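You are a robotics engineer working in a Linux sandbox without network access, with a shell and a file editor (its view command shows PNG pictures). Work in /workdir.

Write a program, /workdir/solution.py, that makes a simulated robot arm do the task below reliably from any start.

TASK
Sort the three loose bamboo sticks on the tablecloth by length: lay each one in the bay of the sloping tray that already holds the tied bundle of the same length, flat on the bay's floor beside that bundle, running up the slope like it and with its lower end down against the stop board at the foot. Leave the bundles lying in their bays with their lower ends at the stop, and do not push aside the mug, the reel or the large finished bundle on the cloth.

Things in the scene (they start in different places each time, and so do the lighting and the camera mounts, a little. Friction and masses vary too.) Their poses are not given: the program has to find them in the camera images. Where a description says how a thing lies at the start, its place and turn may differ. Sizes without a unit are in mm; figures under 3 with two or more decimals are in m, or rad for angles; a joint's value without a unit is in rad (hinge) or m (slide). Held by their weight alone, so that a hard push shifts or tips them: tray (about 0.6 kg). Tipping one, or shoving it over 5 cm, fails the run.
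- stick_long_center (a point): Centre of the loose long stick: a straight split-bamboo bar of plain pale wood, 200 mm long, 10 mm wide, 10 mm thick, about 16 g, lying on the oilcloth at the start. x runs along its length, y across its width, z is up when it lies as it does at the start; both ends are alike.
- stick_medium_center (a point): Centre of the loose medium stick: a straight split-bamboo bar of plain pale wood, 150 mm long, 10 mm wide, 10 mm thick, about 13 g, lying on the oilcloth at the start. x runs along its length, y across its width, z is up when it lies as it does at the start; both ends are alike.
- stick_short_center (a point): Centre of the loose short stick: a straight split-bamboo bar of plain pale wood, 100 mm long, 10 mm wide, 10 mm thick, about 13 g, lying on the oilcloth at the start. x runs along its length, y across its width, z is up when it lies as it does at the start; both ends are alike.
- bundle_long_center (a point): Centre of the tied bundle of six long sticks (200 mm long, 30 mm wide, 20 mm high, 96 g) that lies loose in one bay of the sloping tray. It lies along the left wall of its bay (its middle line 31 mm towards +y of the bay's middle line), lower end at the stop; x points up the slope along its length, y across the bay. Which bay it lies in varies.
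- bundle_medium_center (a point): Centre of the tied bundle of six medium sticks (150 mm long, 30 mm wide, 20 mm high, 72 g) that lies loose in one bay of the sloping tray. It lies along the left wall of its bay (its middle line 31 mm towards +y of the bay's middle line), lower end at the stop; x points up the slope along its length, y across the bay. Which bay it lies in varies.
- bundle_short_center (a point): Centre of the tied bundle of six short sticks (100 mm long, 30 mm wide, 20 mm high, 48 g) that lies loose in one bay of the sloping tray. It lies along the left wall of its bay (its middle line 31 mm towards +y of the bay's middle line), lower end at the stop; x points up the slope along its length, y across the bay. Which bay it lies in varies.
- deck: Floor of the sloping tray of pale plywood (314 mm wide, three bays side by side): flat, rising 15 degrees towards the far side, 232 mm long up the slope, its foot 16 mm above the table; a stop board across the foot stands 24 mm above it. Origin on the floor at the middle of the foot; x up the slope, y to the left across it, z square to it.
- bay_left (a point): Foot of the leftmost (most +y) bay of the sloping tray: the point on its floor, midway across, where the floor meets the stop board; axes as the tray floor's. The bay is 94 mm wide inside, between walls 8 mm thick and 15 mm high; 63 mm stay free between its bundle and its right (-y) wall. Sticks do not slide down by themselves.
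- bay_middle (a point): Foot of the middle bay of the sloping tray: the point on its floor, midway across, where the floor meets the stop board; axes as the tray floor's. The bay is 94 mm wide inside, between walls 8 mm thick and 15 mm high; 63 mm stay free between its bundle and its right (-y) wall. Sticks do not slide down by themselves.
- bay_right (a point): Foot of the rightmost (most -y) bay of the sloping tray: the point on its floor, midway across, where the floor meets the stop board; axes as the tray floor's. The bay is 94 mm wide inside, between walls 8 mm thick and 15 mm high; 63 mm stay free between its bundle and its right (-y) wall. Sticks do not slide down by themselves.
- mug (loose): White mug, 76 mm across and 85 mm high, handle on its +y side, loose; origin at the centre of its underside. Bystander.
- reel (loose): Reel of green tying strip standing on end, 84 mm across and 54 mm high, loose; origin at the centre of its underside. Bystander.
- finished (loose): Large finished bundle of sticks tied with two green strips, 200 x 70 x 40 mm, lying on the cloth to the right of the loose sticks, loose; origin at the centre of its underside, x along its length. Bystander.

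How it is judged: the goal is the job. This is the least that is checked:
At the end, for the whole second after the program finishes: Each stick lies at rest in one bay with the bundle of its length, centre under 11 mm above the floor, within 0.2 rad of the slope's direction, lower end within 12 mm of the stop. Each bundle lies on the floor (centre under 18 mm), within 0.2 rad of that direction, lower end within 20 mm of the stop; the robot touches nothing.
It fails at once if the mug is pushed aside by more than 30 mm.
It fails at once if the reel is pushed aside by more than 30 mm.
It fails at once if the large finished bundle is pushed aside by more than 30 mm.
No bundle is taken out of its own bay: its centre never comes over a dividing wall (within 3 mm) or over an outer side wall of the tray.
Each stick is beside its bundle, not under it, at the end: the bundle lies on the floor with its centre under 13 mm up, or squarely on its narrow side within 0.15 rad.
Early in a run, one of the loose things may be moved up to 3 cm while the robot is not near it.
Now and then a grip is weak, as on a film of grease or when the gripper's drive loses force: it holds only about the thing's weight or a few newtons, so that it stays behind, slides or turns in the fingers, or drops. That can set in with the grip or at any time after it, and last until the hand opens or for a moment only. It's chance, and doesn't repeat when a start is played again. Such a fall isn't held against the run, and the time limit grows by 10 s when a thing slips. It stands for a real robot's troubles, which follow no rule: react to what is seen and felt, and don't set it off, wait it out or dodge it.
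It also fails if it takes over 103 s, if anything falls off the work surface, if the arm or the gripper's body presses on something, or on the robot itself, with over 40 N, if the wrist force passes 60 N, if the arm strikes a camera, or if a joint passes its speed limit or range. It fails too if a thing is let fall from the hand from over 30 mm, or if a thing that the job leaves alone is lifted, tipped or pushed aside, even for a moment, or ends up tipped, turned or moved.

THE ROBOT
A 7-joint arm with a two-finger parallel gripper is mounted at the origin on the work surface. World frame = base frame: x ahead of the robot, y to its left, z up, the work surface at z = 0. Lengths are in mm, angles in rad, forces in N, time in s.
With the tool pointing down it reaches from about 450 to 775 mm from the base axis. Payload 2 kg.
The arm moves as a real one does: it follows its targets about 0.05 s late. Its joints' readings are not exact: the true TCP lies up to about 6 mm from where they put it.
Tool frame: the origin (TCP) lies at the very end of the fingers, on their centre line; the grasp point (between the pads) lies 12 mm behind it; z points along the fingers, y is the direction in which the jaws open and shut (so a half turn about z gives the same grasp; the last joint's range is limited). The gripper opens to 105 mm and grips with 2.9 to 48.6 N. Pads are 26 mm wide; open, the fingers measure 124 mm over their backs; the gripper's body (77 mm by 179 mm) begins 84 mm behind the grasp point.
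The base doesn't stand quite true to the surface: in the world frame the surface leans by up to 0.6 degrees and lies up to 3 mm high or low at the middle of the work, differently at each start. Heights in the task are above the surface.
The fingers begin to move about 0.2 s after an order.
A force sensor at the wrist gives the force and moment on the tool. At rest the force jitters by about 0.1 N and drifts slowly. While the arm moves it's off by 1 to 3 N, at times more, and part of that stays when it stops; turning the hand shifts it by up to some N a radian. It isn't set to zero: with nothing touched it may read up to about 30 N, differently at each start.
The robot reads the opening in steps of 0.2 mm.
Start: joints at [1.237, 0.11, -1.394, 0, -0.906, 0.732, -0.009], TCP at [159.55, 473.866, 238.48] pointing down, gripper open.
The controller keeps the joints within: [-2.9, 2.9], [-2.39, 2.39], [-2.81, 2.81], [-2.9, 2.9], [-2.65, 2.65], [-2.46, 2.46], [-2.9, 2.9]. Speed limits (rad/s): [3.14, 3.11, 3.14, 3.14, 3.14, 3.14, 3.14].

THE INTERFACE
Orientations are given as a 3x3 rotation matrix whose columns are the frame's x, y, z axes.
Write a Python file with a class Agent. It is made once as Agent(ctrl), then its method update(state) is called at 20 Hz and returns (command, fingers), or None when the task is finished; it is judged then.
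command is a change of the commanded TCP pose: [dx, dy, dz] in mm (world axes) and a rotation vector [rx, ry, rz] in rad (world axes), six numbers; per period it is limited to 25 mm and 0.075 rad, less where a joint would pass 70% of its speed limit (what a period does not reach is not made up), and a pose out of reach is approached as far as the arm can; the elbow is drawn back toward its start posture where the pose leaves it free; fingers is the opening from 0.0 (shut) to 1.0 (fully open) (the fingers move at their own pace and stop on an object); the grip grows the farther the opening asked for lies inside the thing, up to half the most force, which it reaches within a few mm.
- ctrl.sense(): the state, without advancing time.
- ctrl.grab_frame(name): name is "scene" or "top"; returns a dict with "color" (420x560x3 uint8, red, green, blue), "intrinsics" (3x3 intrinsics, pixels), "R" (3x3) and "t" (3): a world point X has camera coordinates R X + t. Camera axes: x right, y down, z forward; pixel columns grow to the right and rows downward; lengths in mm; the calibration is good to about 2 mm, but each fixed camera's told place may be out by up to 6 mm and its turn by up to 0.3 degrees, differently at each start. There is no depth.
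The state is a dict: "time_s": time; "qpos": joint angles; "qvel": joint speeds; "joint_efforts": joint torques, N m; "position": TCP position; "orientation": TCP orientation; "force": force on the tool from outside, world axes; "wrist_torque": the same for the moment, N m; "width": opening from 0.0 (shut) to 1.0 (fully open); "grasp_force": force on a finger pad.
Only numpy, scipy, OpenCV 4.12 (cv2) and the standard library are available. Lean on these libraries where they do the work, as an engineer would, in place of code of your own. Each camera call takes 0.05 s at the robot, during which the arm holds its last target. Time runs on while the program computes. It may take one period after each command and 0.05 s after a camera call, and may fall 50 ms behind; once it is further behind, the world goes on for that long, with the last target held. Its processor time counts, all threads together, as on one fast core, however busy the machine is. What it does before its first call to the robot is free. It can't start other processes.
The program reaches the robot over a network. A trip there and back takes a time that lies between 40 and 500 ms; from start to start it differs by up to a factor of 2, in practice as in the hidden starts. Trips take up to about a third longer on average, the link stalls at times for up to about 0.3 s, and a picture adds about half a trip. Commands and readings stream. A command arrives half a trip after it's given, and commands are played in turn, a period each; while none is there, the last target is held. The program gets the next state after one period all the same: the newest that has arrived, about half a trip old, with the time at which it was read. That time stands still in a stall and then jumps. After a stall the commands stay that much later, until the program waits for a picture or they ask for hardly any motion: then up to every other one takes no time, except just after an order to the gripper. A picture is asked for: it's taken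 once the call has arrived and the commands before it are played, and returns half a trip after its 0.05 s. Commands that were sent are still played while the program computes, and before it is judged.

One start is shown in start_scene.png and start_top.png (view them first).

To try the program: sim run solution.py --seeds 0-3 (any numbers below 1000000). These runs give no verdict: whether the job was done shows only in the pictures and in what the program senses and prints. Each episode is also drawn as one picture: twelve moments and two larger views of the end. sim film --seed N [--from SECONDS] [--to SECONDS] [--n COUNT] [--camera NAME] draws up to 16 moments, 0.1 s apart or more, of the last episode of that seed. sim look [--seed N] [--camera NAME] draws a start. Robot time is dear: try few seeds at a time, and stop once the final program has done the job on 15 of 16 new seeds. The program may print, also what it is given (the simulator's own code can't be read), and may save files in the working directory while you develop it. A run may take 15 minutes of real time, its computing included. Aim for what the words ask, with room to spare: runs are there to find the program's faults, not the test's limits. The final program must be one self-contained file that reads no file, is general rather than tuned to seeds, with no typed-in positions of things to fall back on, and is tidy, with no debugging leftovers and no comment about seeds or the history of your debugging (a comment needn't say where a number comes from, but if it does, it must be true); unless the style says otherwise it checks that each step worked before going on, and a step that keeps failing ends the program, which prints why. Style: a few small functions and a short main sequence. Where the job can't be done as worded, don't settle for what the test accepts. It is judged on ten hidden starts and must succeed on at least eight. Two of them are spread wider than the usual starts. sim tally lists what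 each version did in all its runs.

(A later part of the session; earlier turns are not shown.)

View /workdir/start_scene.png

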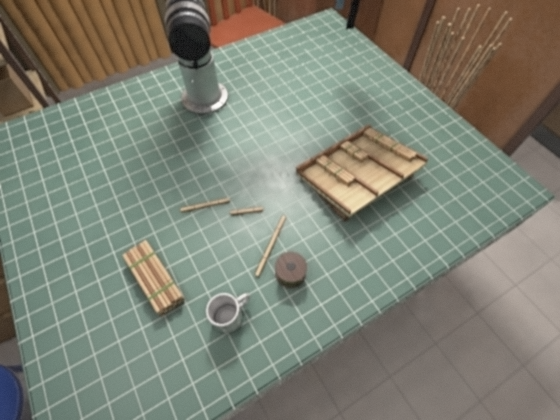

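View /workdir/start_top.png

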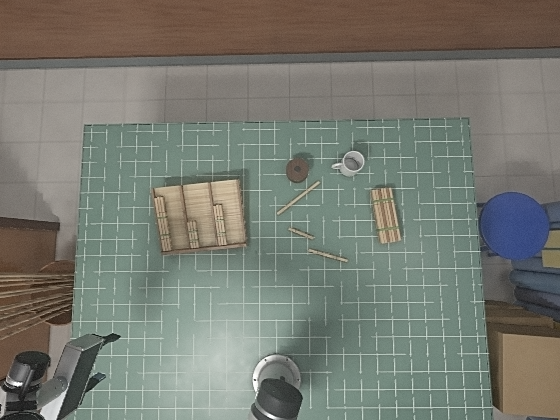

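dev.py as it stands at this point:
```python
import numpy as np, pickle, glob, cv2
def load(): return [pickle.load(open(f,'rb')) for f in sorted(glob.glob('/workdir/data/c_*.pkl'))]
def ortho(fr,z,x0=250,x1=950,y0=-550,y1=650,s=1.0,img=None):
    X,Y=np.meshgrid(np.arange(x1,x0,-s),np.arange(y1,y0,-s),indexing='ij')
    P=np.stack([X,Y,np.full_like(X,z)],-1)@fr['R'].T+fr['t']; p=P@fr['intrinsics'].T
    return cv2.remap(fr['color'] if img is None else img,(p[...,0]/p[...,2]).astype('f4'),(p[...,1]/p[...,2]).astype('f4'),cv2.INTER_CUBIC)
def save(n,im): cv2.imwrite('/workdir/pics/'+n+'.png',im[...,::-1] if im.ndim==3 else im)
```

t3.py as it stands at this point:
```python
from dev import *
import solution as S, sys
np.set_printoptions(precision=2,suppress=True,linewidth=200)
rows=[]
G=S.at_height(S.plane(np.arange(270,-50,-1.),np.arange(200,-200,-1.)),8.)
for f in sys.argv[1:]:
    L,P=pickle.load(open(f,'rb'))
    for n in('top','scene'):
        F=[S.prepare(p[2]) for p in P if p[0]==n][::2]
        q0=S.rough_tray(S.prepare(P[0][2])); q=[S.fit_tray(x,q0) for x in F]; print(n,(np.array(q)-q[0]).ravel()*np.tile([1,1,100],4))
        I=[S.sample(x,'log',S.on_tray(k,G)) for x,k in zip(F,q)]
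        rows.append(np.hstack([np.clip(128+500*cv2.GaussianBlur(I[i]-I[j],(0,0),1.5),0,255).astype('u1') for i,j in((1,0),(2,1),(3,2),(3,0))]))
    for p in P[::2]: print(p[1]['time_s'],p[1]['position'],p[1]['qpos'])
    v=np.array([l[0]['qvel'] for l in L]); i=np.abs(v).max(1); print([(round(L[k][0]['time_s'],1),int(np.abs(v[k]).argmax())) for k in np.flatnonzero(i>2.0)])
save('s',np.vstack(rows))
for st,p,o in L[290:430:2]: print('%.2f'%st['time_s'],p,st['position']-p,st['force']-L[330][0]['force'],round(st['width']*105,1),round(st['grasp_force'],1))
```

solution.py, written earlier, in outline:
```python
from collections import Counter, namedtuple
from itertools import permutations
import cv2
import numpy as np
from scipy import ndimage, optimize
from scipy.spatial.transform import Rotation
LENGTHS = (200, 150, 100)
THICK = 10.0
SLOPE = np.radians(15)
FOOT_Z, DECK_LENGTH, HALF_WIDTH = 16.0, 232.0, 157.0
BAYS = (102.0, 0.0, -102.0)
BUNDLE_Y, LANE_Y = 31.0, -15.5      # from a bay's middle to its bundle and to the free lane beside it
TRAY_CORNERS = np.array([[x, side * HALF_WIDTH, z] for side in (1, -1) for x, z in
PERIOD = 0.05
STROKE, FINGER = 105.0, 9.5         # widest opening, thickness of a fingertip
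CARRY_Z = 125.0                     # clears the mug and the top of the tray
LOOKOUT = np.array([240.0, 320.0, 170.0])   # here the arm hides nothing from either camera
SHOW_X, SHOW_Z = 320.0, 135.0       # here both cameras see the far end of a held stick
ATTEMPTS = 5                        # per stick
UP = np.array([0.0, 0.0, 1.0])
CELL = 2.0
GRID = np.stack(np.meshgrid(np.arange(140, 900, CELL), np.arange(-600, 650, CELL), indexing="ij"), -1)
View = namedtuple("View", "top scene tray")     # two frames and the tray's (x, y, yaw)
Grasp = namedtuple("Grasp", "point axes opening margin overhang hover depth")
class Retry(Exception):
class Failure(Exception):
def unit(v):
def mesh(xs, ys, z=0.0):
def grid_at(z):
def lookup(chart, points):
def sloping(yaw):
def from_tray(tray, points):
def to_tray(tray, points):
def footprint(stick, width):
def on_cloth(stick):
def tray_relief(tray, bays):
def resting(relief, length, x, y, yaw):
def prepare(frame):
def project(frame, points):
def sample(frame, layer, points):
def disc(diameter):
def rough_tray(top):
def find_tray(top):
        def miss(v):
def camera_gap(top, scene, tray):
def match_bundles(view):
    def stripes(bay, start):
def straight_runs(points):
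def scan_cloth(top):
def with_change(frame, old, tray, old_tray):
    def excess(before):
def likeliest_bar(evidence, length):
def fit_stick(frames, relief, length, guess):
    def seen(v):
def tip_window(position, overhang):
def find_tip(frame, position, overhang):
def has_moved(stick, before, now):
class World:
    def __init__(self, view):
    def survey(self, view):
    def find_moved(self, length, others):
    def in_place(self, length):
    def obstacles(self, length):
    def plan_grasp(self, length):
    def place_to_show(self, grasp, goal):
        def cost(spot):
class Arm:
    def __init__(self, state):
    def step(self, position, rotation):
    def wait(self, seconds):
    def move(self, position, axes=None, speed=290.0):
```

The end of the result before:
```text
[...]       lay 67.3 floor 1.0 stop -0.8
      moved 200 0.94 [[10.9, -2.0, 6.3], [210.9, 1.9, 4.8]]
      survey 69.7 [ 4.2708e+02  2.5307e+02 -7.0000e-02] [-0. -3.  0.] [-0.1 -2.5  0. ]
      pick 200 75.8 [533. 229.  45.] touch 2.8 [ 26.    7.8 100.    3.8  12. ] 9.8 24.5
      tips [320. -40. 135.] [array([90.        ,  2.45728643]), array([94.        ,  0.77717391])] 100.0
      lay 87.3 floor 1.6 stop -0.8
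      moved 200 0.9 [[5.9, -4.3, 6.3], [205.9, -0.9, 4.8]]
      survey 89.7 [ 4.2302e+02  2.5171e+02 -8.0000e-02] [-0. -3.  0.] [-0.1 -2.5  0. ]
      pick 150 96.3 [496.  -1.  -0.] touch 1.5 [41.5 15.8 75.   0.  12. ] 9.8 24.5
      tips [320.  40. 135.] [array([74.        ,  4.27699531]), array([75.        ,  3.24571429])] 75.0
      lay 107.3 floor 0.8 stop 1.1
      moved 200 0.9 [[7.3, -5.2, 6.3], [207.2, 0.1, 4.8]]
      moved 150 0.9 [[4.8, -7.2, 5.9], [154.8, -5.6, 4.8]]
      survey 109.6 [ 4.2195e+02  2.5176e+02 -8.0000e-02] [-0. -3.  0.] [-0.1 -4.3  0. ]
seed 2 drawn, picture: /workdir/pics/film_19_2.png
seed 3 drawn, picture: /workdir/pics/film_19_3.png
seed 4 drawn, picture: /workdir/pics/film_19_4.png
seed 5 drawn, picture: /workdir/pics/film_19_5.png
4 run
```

```bash
cd /workdir; ls data/r_*; cat > t3.py <<'E'
from dev import *
import solution as S, sys
np.set_printoptions(precision=2,suppress=True,linewidth=200)
def views(f):
    L,P=pickle.load(open(f,'rb')); out=[]; gap=None
    for i,(n,st,fr) in enumerate(P):
        if n=='top' and (i==0 or abs(P[i+1][1]['position'][1]-320)<15) and i+1<len(P):
            top=S.prepare(fr); q=S.find_tray(top); sc=P[i+1][2]
            if gap is None: gap=S.camera_gap(top,S.prepare(sc),q)
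            out.append(S.View(top,S.prepare(dict(sc,t=sc['t']+sc['R']@gap)),q))
    return L,P,out
if __name__=='__main__':
  rows=[]
  G=S.mesh(np.arange(250,-30,-.7),np.arange(170,-170,-.7),10.)
  for f in sys.argv[1:]:
    L,P,V=views(f); v=V[-1]; r=[]
    for k in(0,1):
        fr=S.with_change(v[k],V[0][k],v.tray,V[0].tray); W=S.from_tray(v.tray,G)
        r+=[S.sample(fr,'color',W),np.dstack([(S.sample(fr,'change',W)*255).astype('u1')]*3)]
    r=np.hstack(r)
    for x in(0,100,150,200): r[int((250-x)/.7),::4]=(0,0,255)
    rows.append(r)
  save('s',np.vstack(rows))
E
python3 t3.py data/r_*
```

View /workdir/pics/s.png

```bash
cd /workdir; sim film --seed 2 --from 1 --to 16 --n 16
```

```text
data/r_217364632.pkl
data/r_217382644.pkl
```

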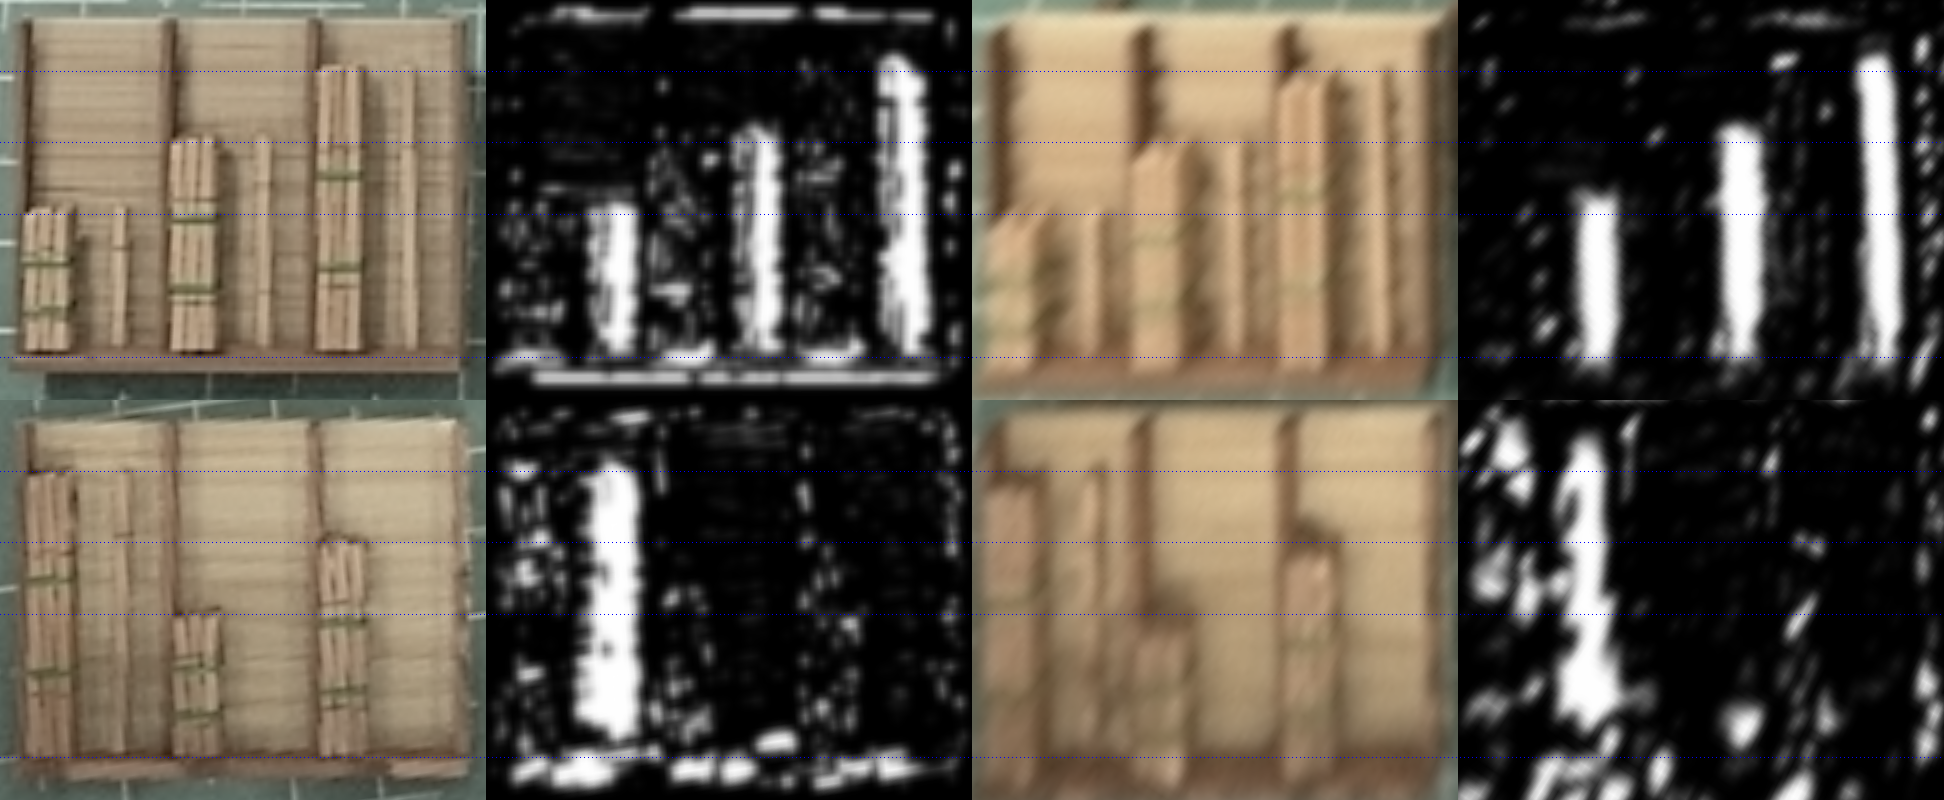

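```text
picture: /workdir/pics/part_0_2.png
```

View /workdir/pics/part_0_2.png

View /workdir/pics/film_19_5.png

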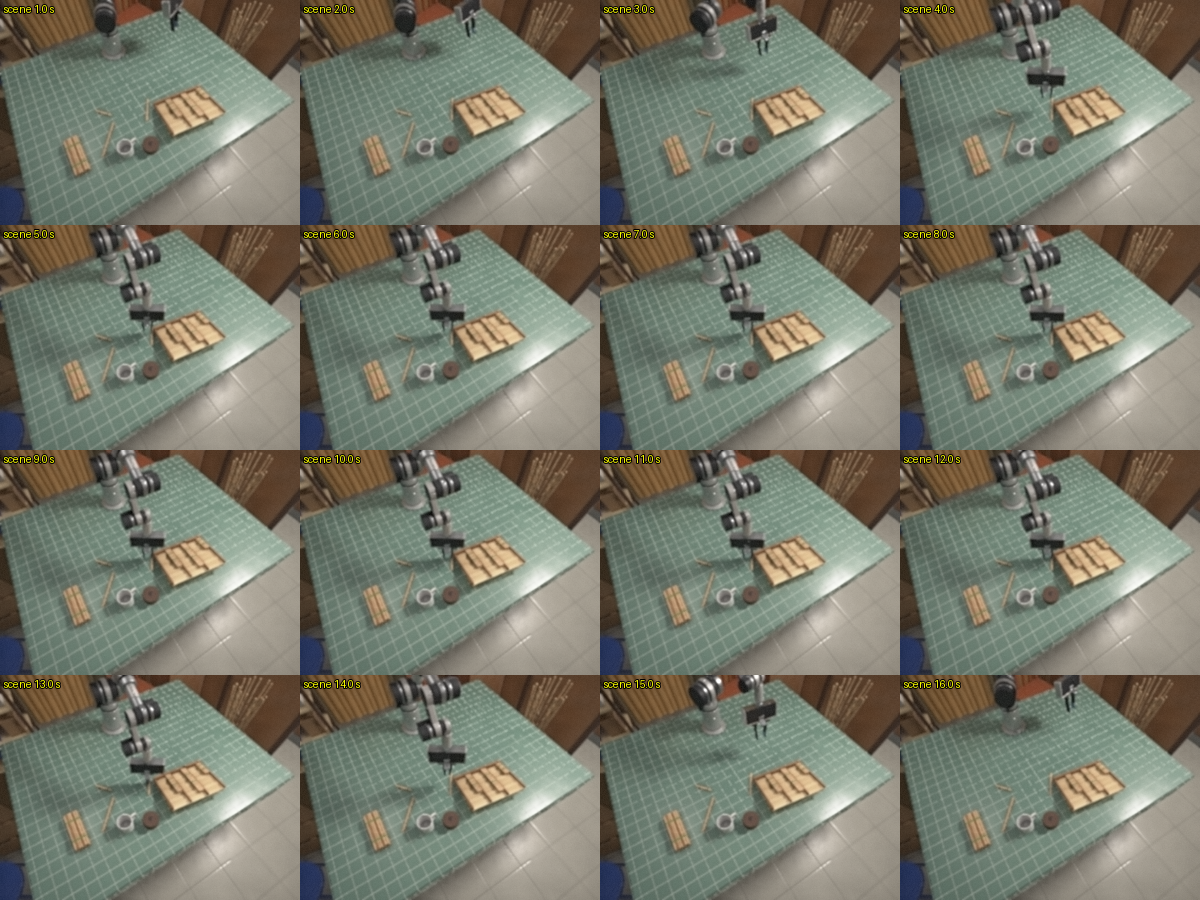

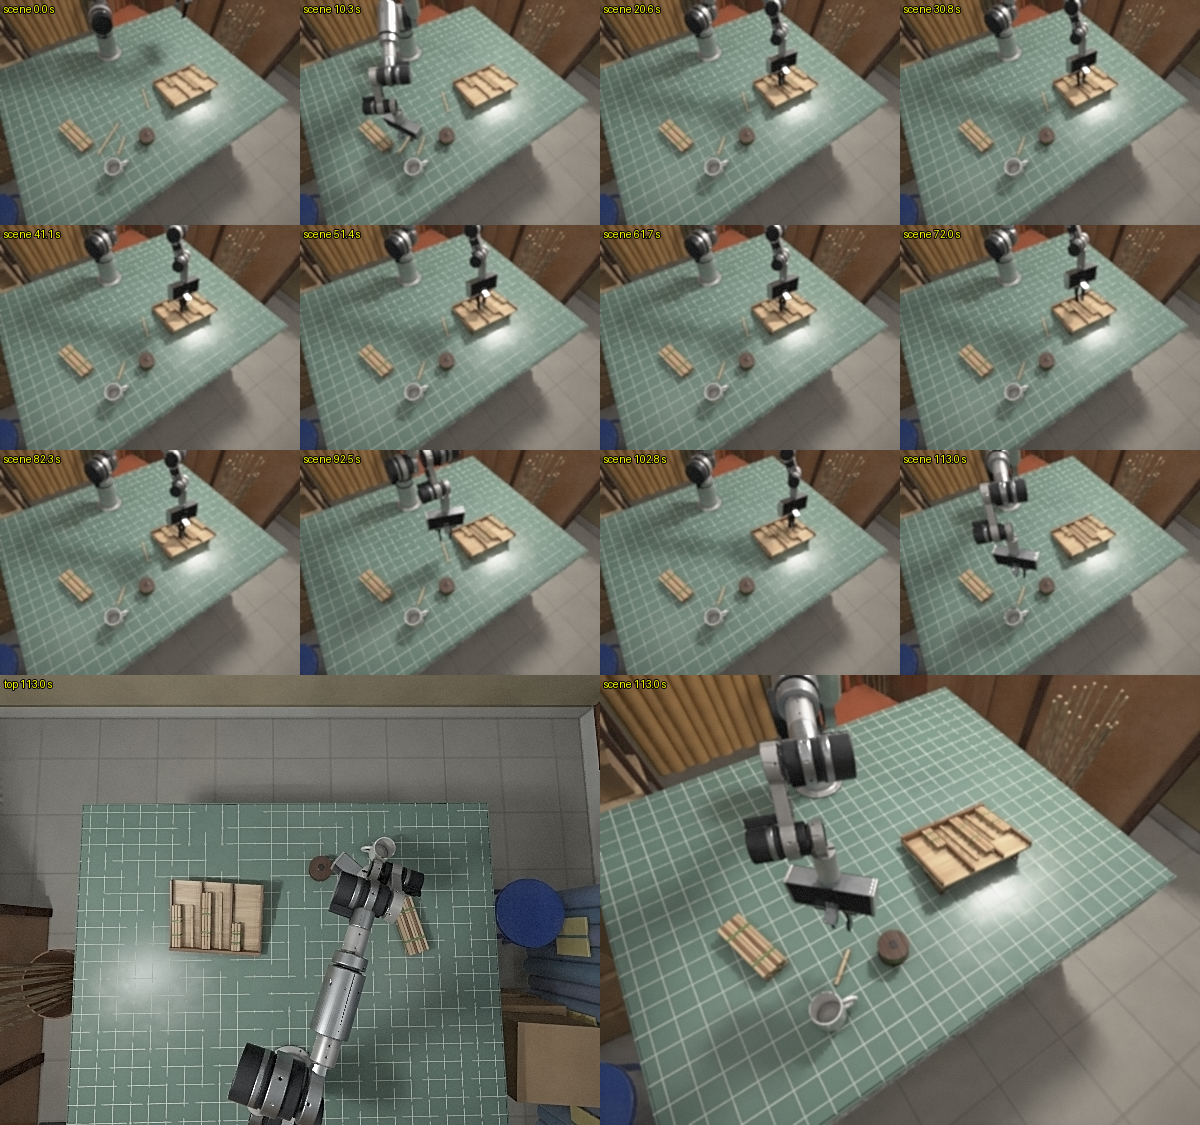

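```bash
cd /workdir; cat > t4.py <<'E'
from t3 import *
import glob
rows=[]
G=S.mesh(np.arange(250,-30,-.7),np.arange(170,-170,-.7),10.)
for f in sorted(glob.glob('old/r_*'))+sorted(glob.glob('data/r_*')):
    L,P=pickle.load(open(f,'rb')); T=[S.prepare(p[2]) for p in P if p[0]=='top']
    a,b=T[0],T[-1]; qa,qb=S.find_tray(a),S.find_tray(b)
    D=(S.sample(b,'log',S.from_tray(qb,G))-S.sample(a,'log',S.from_tray(qa,G))).mean(2)
    r=np.dstack([np.clip(150+400*D,0,255).astype('u1')]*3)
    for x in(0,100,150,200): r[int((250-x)/.7),::4]=(0,0,255)
    rows.append(r)
L,P,V=views('data/r_217382644.pkl')
print([(p[0],round(p[1]['time_s'],1)) for p in P])
G=S.mesh(np.arange(780,380,-1.),np.arange(50,-436,-1.),5.)
r=[]
for k in(2,3):
    f=S.prepare(P[k][2]); r+=[S.sample(f,'color',G),np.dstack([np.clip(S.sample(f,'wood',G)*800+50,0,255).astype('u1')]*3)]
save('s',np.vstack([np.hstack(rows),np.hstack(r)]))
L,P,V=views('data/r_217364632.pkl')
for st,p,o in L[440:900:6]: print('%.2f'%st['time_s'],p.round(1),(st['position']-p).round(1),(st['force']-L[0][0]['force']).round(1),round(st['width']*105,1))
E
python3 t4.py
```

View /workdir/pics/s.png

```text
[('top', 1.3), ('scene', 1.5), ('scene', 1.7), ('scene', 4.4), ('top', 6.8), ('scene', 7.0), ('scene', 9.5), ('top', 11.9), ('scene', 12.1), ('scene', 14.6), ('top', 21.7), ('scene', 21.9), ('top', 31.4), ('scene', 31.7), ('top', 43.2), ('scene', 43.4), ('top', 55.3), ('scene', 55.5), ('top', 67.0), ('scene', 67.2), ('top', 79.7), ('scene', 79.9)]
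25.08 [252.4 278.6 167.3] [-10.6  35.8   2.3] [ 0.1 -0.  -0.6] 39.9
25.40 [276.6 198.3 162.1] [-20.3  68.6   5.2] [0.6 1.2 0.5] 41.5
25.70 [309.9  87.5 155. ] [-28.9  94.3   7.1] [-0.4 -0.9 -0.4] 41.5
26.01 [347.9 -39.  146.8] [-35.4 106.5   7.8] [ 0.4  1.5 -1.5] 41.5
26.27 [ 385.4 -164.   138.7] [-43.5 122.2   6.9] [ 0.6 -0.1  0.8] 41.5
26.60 [ 417.5 -270.7  131.8] [-35.5  92.8   4.8] [ 0.9 -1.6  0.8] 41.5
26.91 [ 439.7 -344.6  127.1] [-25.   62.9   3.1] [ 0.2  0.2 -1.1] 41.5
27.20 [ 449.1 -375.9  125. ] [-12.9  28.2   1.1] [-0.9 -0.8 -1. ] 41.5
27.78 [ 449.3 -376.5   87.2] [-1.2  0.1 39. ] [-0.2 -0.4 -0. ] 41.5
28.07 [ 449.3 -376.5   14.4] [ 1.3 -2.  71.6] [ 0.6  0.1 -0.5] 41.5
28.38 [ 449.3 -376.5    7.7] [-1.4  0.2  2.8] [-0.3 -0.2 -0.5] 41.5
28.69 [ 449.3 -376.5    7. ] [-1.2 -0.  -0.6] [-0.1 -0.  -0.1] 41.5
28.98 [ 449.3 -376.5    5.5] [-0.1  0.3  0.9] [-0.1 -0.2 -0.2] 41.5
29.28 [ 449.3 -376.5    4. ] [ 0.6 -0.   2.4] [-0.2 -0.1 -0.1] 41.5
29.57 [ 449.3 -376.5    3.5] [ 0.8 -0.7  2.8] [-0.1  0.  -0.1] 41.5
29.88 [ 449.3 -376.5    3. ] [ 0.6 -0.6  2.8] [ 0.2 -0.1  0. ] 41.5
30.15 [ 449.3 -376.5    2.2] [ 0.4 -0.4  2.5] [-0.1 -0.1 -0.1] 41.5
30.45 [ 449.3 -376.5    0.7] [-0.4  0.3  2. ] [ 0.2 -0.4 -0.2] 41.5
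30.77 [ 449.3 -376.5   -0.8] [-0.1  0.1  2. ] [ 0.1 -0.2  0.2] 41.5
31.07 [ 449.3 -376.5   -2.3] [-0.1  0.1  2. ] [ 0.2 -0.2  0. ] 41.5
31.37 [ 449.3 -376.5    0.9] [-0.   0.  -1.5] [-2.2  1.5 10.4] 41.5
31.68 [ 449.3 -376.5    0.9] [-0.1  0.1 -1.5] [-2.1  1.7 11.4] 41.5
31.98 [ 449.3 -376.5    2.7] [ 0.6 -0.1 -3.4] [ 0.2 -0.1  1.1] 9.8
32.27 [ 449.3 -376.5   70.4] [ -1.4   1.6 -70.3] [ 0.9 -0.1 -1. ] 9.8
32.58 [ 449.3 -376.5  125. ] [ -0.4   0.7 -51.2] [ 0.7 -1.7 -0.7] 9.8
32.88 [ 440.1 -355.5  125.7] [ 10.5 -21.8   2.5] [ 0.1 -0.4  0.7] 9.8
33.18 [ 415.3 -298.5  127.6] [ 24.3 -56.7  -0.8] [-0.6 -0.8 -0.9] 9.8
33.48 [ 381.7 -221.6  130.2] [ 32.5 -76.   -0.7] [-0.8 -2.   0.8] 9.8
33.77 [ 349.  -146.6  132.8] [ 32.3 -75.7  -0.4] [ 1.7 -0.   0.2] 9.8
34.08 [326.4 -94.7 134.5] [ 22.1 -52.3   0.6] [ 0.7 -1.  -0.2] 9.8
34.38 [320. -80. 135.] [  5.7 -14.    2.1] [-0.4 -0.3 -0.7] 9.8
35.20 [320.6 -78.9 134.9] [-0.6 -0.5  1. ] [ 0.1 -0.2 -0.3] 9.8
35.50 [347.6 -27.3 131.4] [-26.1 -47.1   3.7] [-0.9 -0.8  0.1] 9.8
35.77 [402.9  78.2 124.1] [ -58.6 -100.9    3.3] [ 0.  -1.3  0. ] 9.8
36.11 [460.6 188.2 116.5] [-53.3 -91.1   2.8] [-0.1  1.2  0.1] 9.8
36.41 [493.7 251.4 112.1] [-31.4 -48.6  -1.5] [ 0.3 -0.1 -1.4] 9.8
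36.68 [502.  256.   89.7] [-12.   -1.7  17. ] [-0.4  1.4 -0.1] 9.8
36.95 [513.2 256.2  48. ] [-11.1   4.8  49.9] [0.8 0.4 1.1] 9.8
37.31 [513.2 256.2  48. ] [-1.   2.8  9.7] [0.9 1.1 1.2] 9.8
37.60 [513.3 256.2  47.8] [0.1 0.7 0.7] [ 0.2 -0.1 -0.1] 9.8
37.91 [513.7 256.2  46.3] [0.2 0.7 2.2] [ 0.1  0.  -0.2] 9.8
38.21 [514.  256.2  44.9] [0.2 0.4 2.6] [ 0.3 -0.2 -0.2] 9.8
38.51 [514.4 256.2  43.4] [-0.3  0.1  2. ] [ 0.1 -0.4 -0. ] 9.8
38.80 [514.8 256.2  42. ] [-0.7 -0.1  1.8] [-0.1 -0.2 -0.1] 9.8
39.11 [515.2 256.2  40.5] [-0.3  0.3  2. ] [0.  0.  0.1] 9.8
39.41 [515.6 256.2  39.1] [0.  0.2 2.1] [ 0.   0.1 -0.1] 9.8
39.70 [516.  256.3  37.6] [-0.4  0.1  1.8] [-0.1 -0.1  0.1] 9.8
40.01 [516.  256.3  37.7] [-0.1  0.2  0.5] [-2.6 -0.6  4. ] 9.8
40.31 [514.9 256.2  41.6] [ 1.   0.2 -3.6] [-3.5 -0.7  4.9] 9.8
40.61 [514.9 256.2  41.6] [ 0.8 -0.1 -1.6] [-0.5 -0.3 -0.3] 9.8
40.91 [514.3 256.2  41.4] [ 0.9 -0.6  0.1] [-0.1  0.1 -0. ] 9.8
41.21 [513.  256.2  41. ] [ 2.2 -0.7  1.3] [ 0.1 -0.1 -0.1] 9.8
41.51 [512.3 256.2  40.9] [ 1.6 -0.7  1.5] [-0.2 -0.2 -0.3] 9.8
41.78 [511.  256.2  40.5] [ 1.  -0.2  0.8] [ 0.2 -0.2 -0.2] 9.8
42.11 [509.7 256.1  40.2] [1.  0.4 0.9] [ 0.1 -0.1 -0.2] 9.8
42.41 [508.4 256.1  39.8] [1.3 0.4 0.9] [ 0.3  0.2 -0.1] 9.8
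42.68 [507.1 256.1  39.5] [1.4 0.2 0.9] [ 0.   0.  -0.1] 9.8
43.01 [508.1 256.1  37.4] [-0.4  0.4  3. ] [ 1.5 -0.4 -0.1] 9.8
43.28 [508.7 256.1  36.8] [-1.4  0.4  3.3] [ 2.9 -0.1  1.8] 9.8
43.61 [508.7 256.1  36.8] [-1.8  0.3  0.1] [ 2.7 -0.5  2.2] 9.8
43.91 [502.  256.   61.7] [  5.4   0.8 -25. ] [-0.1  0.  -0.2] 17.9
44.17 [486.3 255.7 120.3] [ 16.9  -3.7 -65. ] [-0.2 -0.9 -1.6] 18.1
44.50 [446.2 266.1 129.7] [ 43.9 -12.5  -6.9] [0.1 0.6 0.9] 18.1
44.80 [332.7 295.7 151.9] [110.  -29.2 -20.7] [ 1.9 -0.6 -0.1] 31.3
45.11 [246.7 318.3 168.7] [ 76.3 -16.8 -12.6] [ 0.3 -0.1 -1.1] 39.9
46.57 [246.5 309.3 169.1] [-6.4 10.9  1.6] [-0.  -0.2 -0.3] 39.9
46.83 [279.3 255.6 164.7] [-31.   49.8   2.6] [-0.2  0.4  0.2] 35.2
47.15 [334.2 165.4 157.4] [-50.8  80.7   5.4] [ 0.9 -0.2 -0.9] 14.2
47.43 [401.9  54.3 148.3] [-69.1 103.4   6.3] [-0.6  1.5 -1.3] 14.0
47.77 [470.6 -58.4 139.1] [-65.5  92.5   4.4] [ 0.7 -0.6 -1.1] 14.0
48.07 [ 528.5 -153.3  131.3] [-56.3  78.8   2.7] [-0.7 -0.9 -0.8] 14.0
48.37 [ 565.4 -213.9  126.4] [-37.   51.3   0.1] [0.4 0.1 0. ] 14.0
48.67 [ 575.6 -230.5  123.4] [-13.2  13.1  -1.6] [ 0.1 -0.9 -0.1] 14.0
49.27 [ 575.6 -230.5   66.1] [ 1.2 -1.1 57.4] [0.3 0.5 2.4] 14.0
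49.57 [ 575.6 -230.5   31.4] [-0.6 -0.3 27.3] [-0.1 -0.   0.5] 14.0
49.88 [ 575.6 -230.5   31.4] [-1.5 -0.4 -1.5] [-0.  -0.2  0.1] 14.0
50.17 [ 575.6 -230.5   29.9] [-1.1 -0.6  0. ] [ 0.2 -0.2  0.1] 14.0
```

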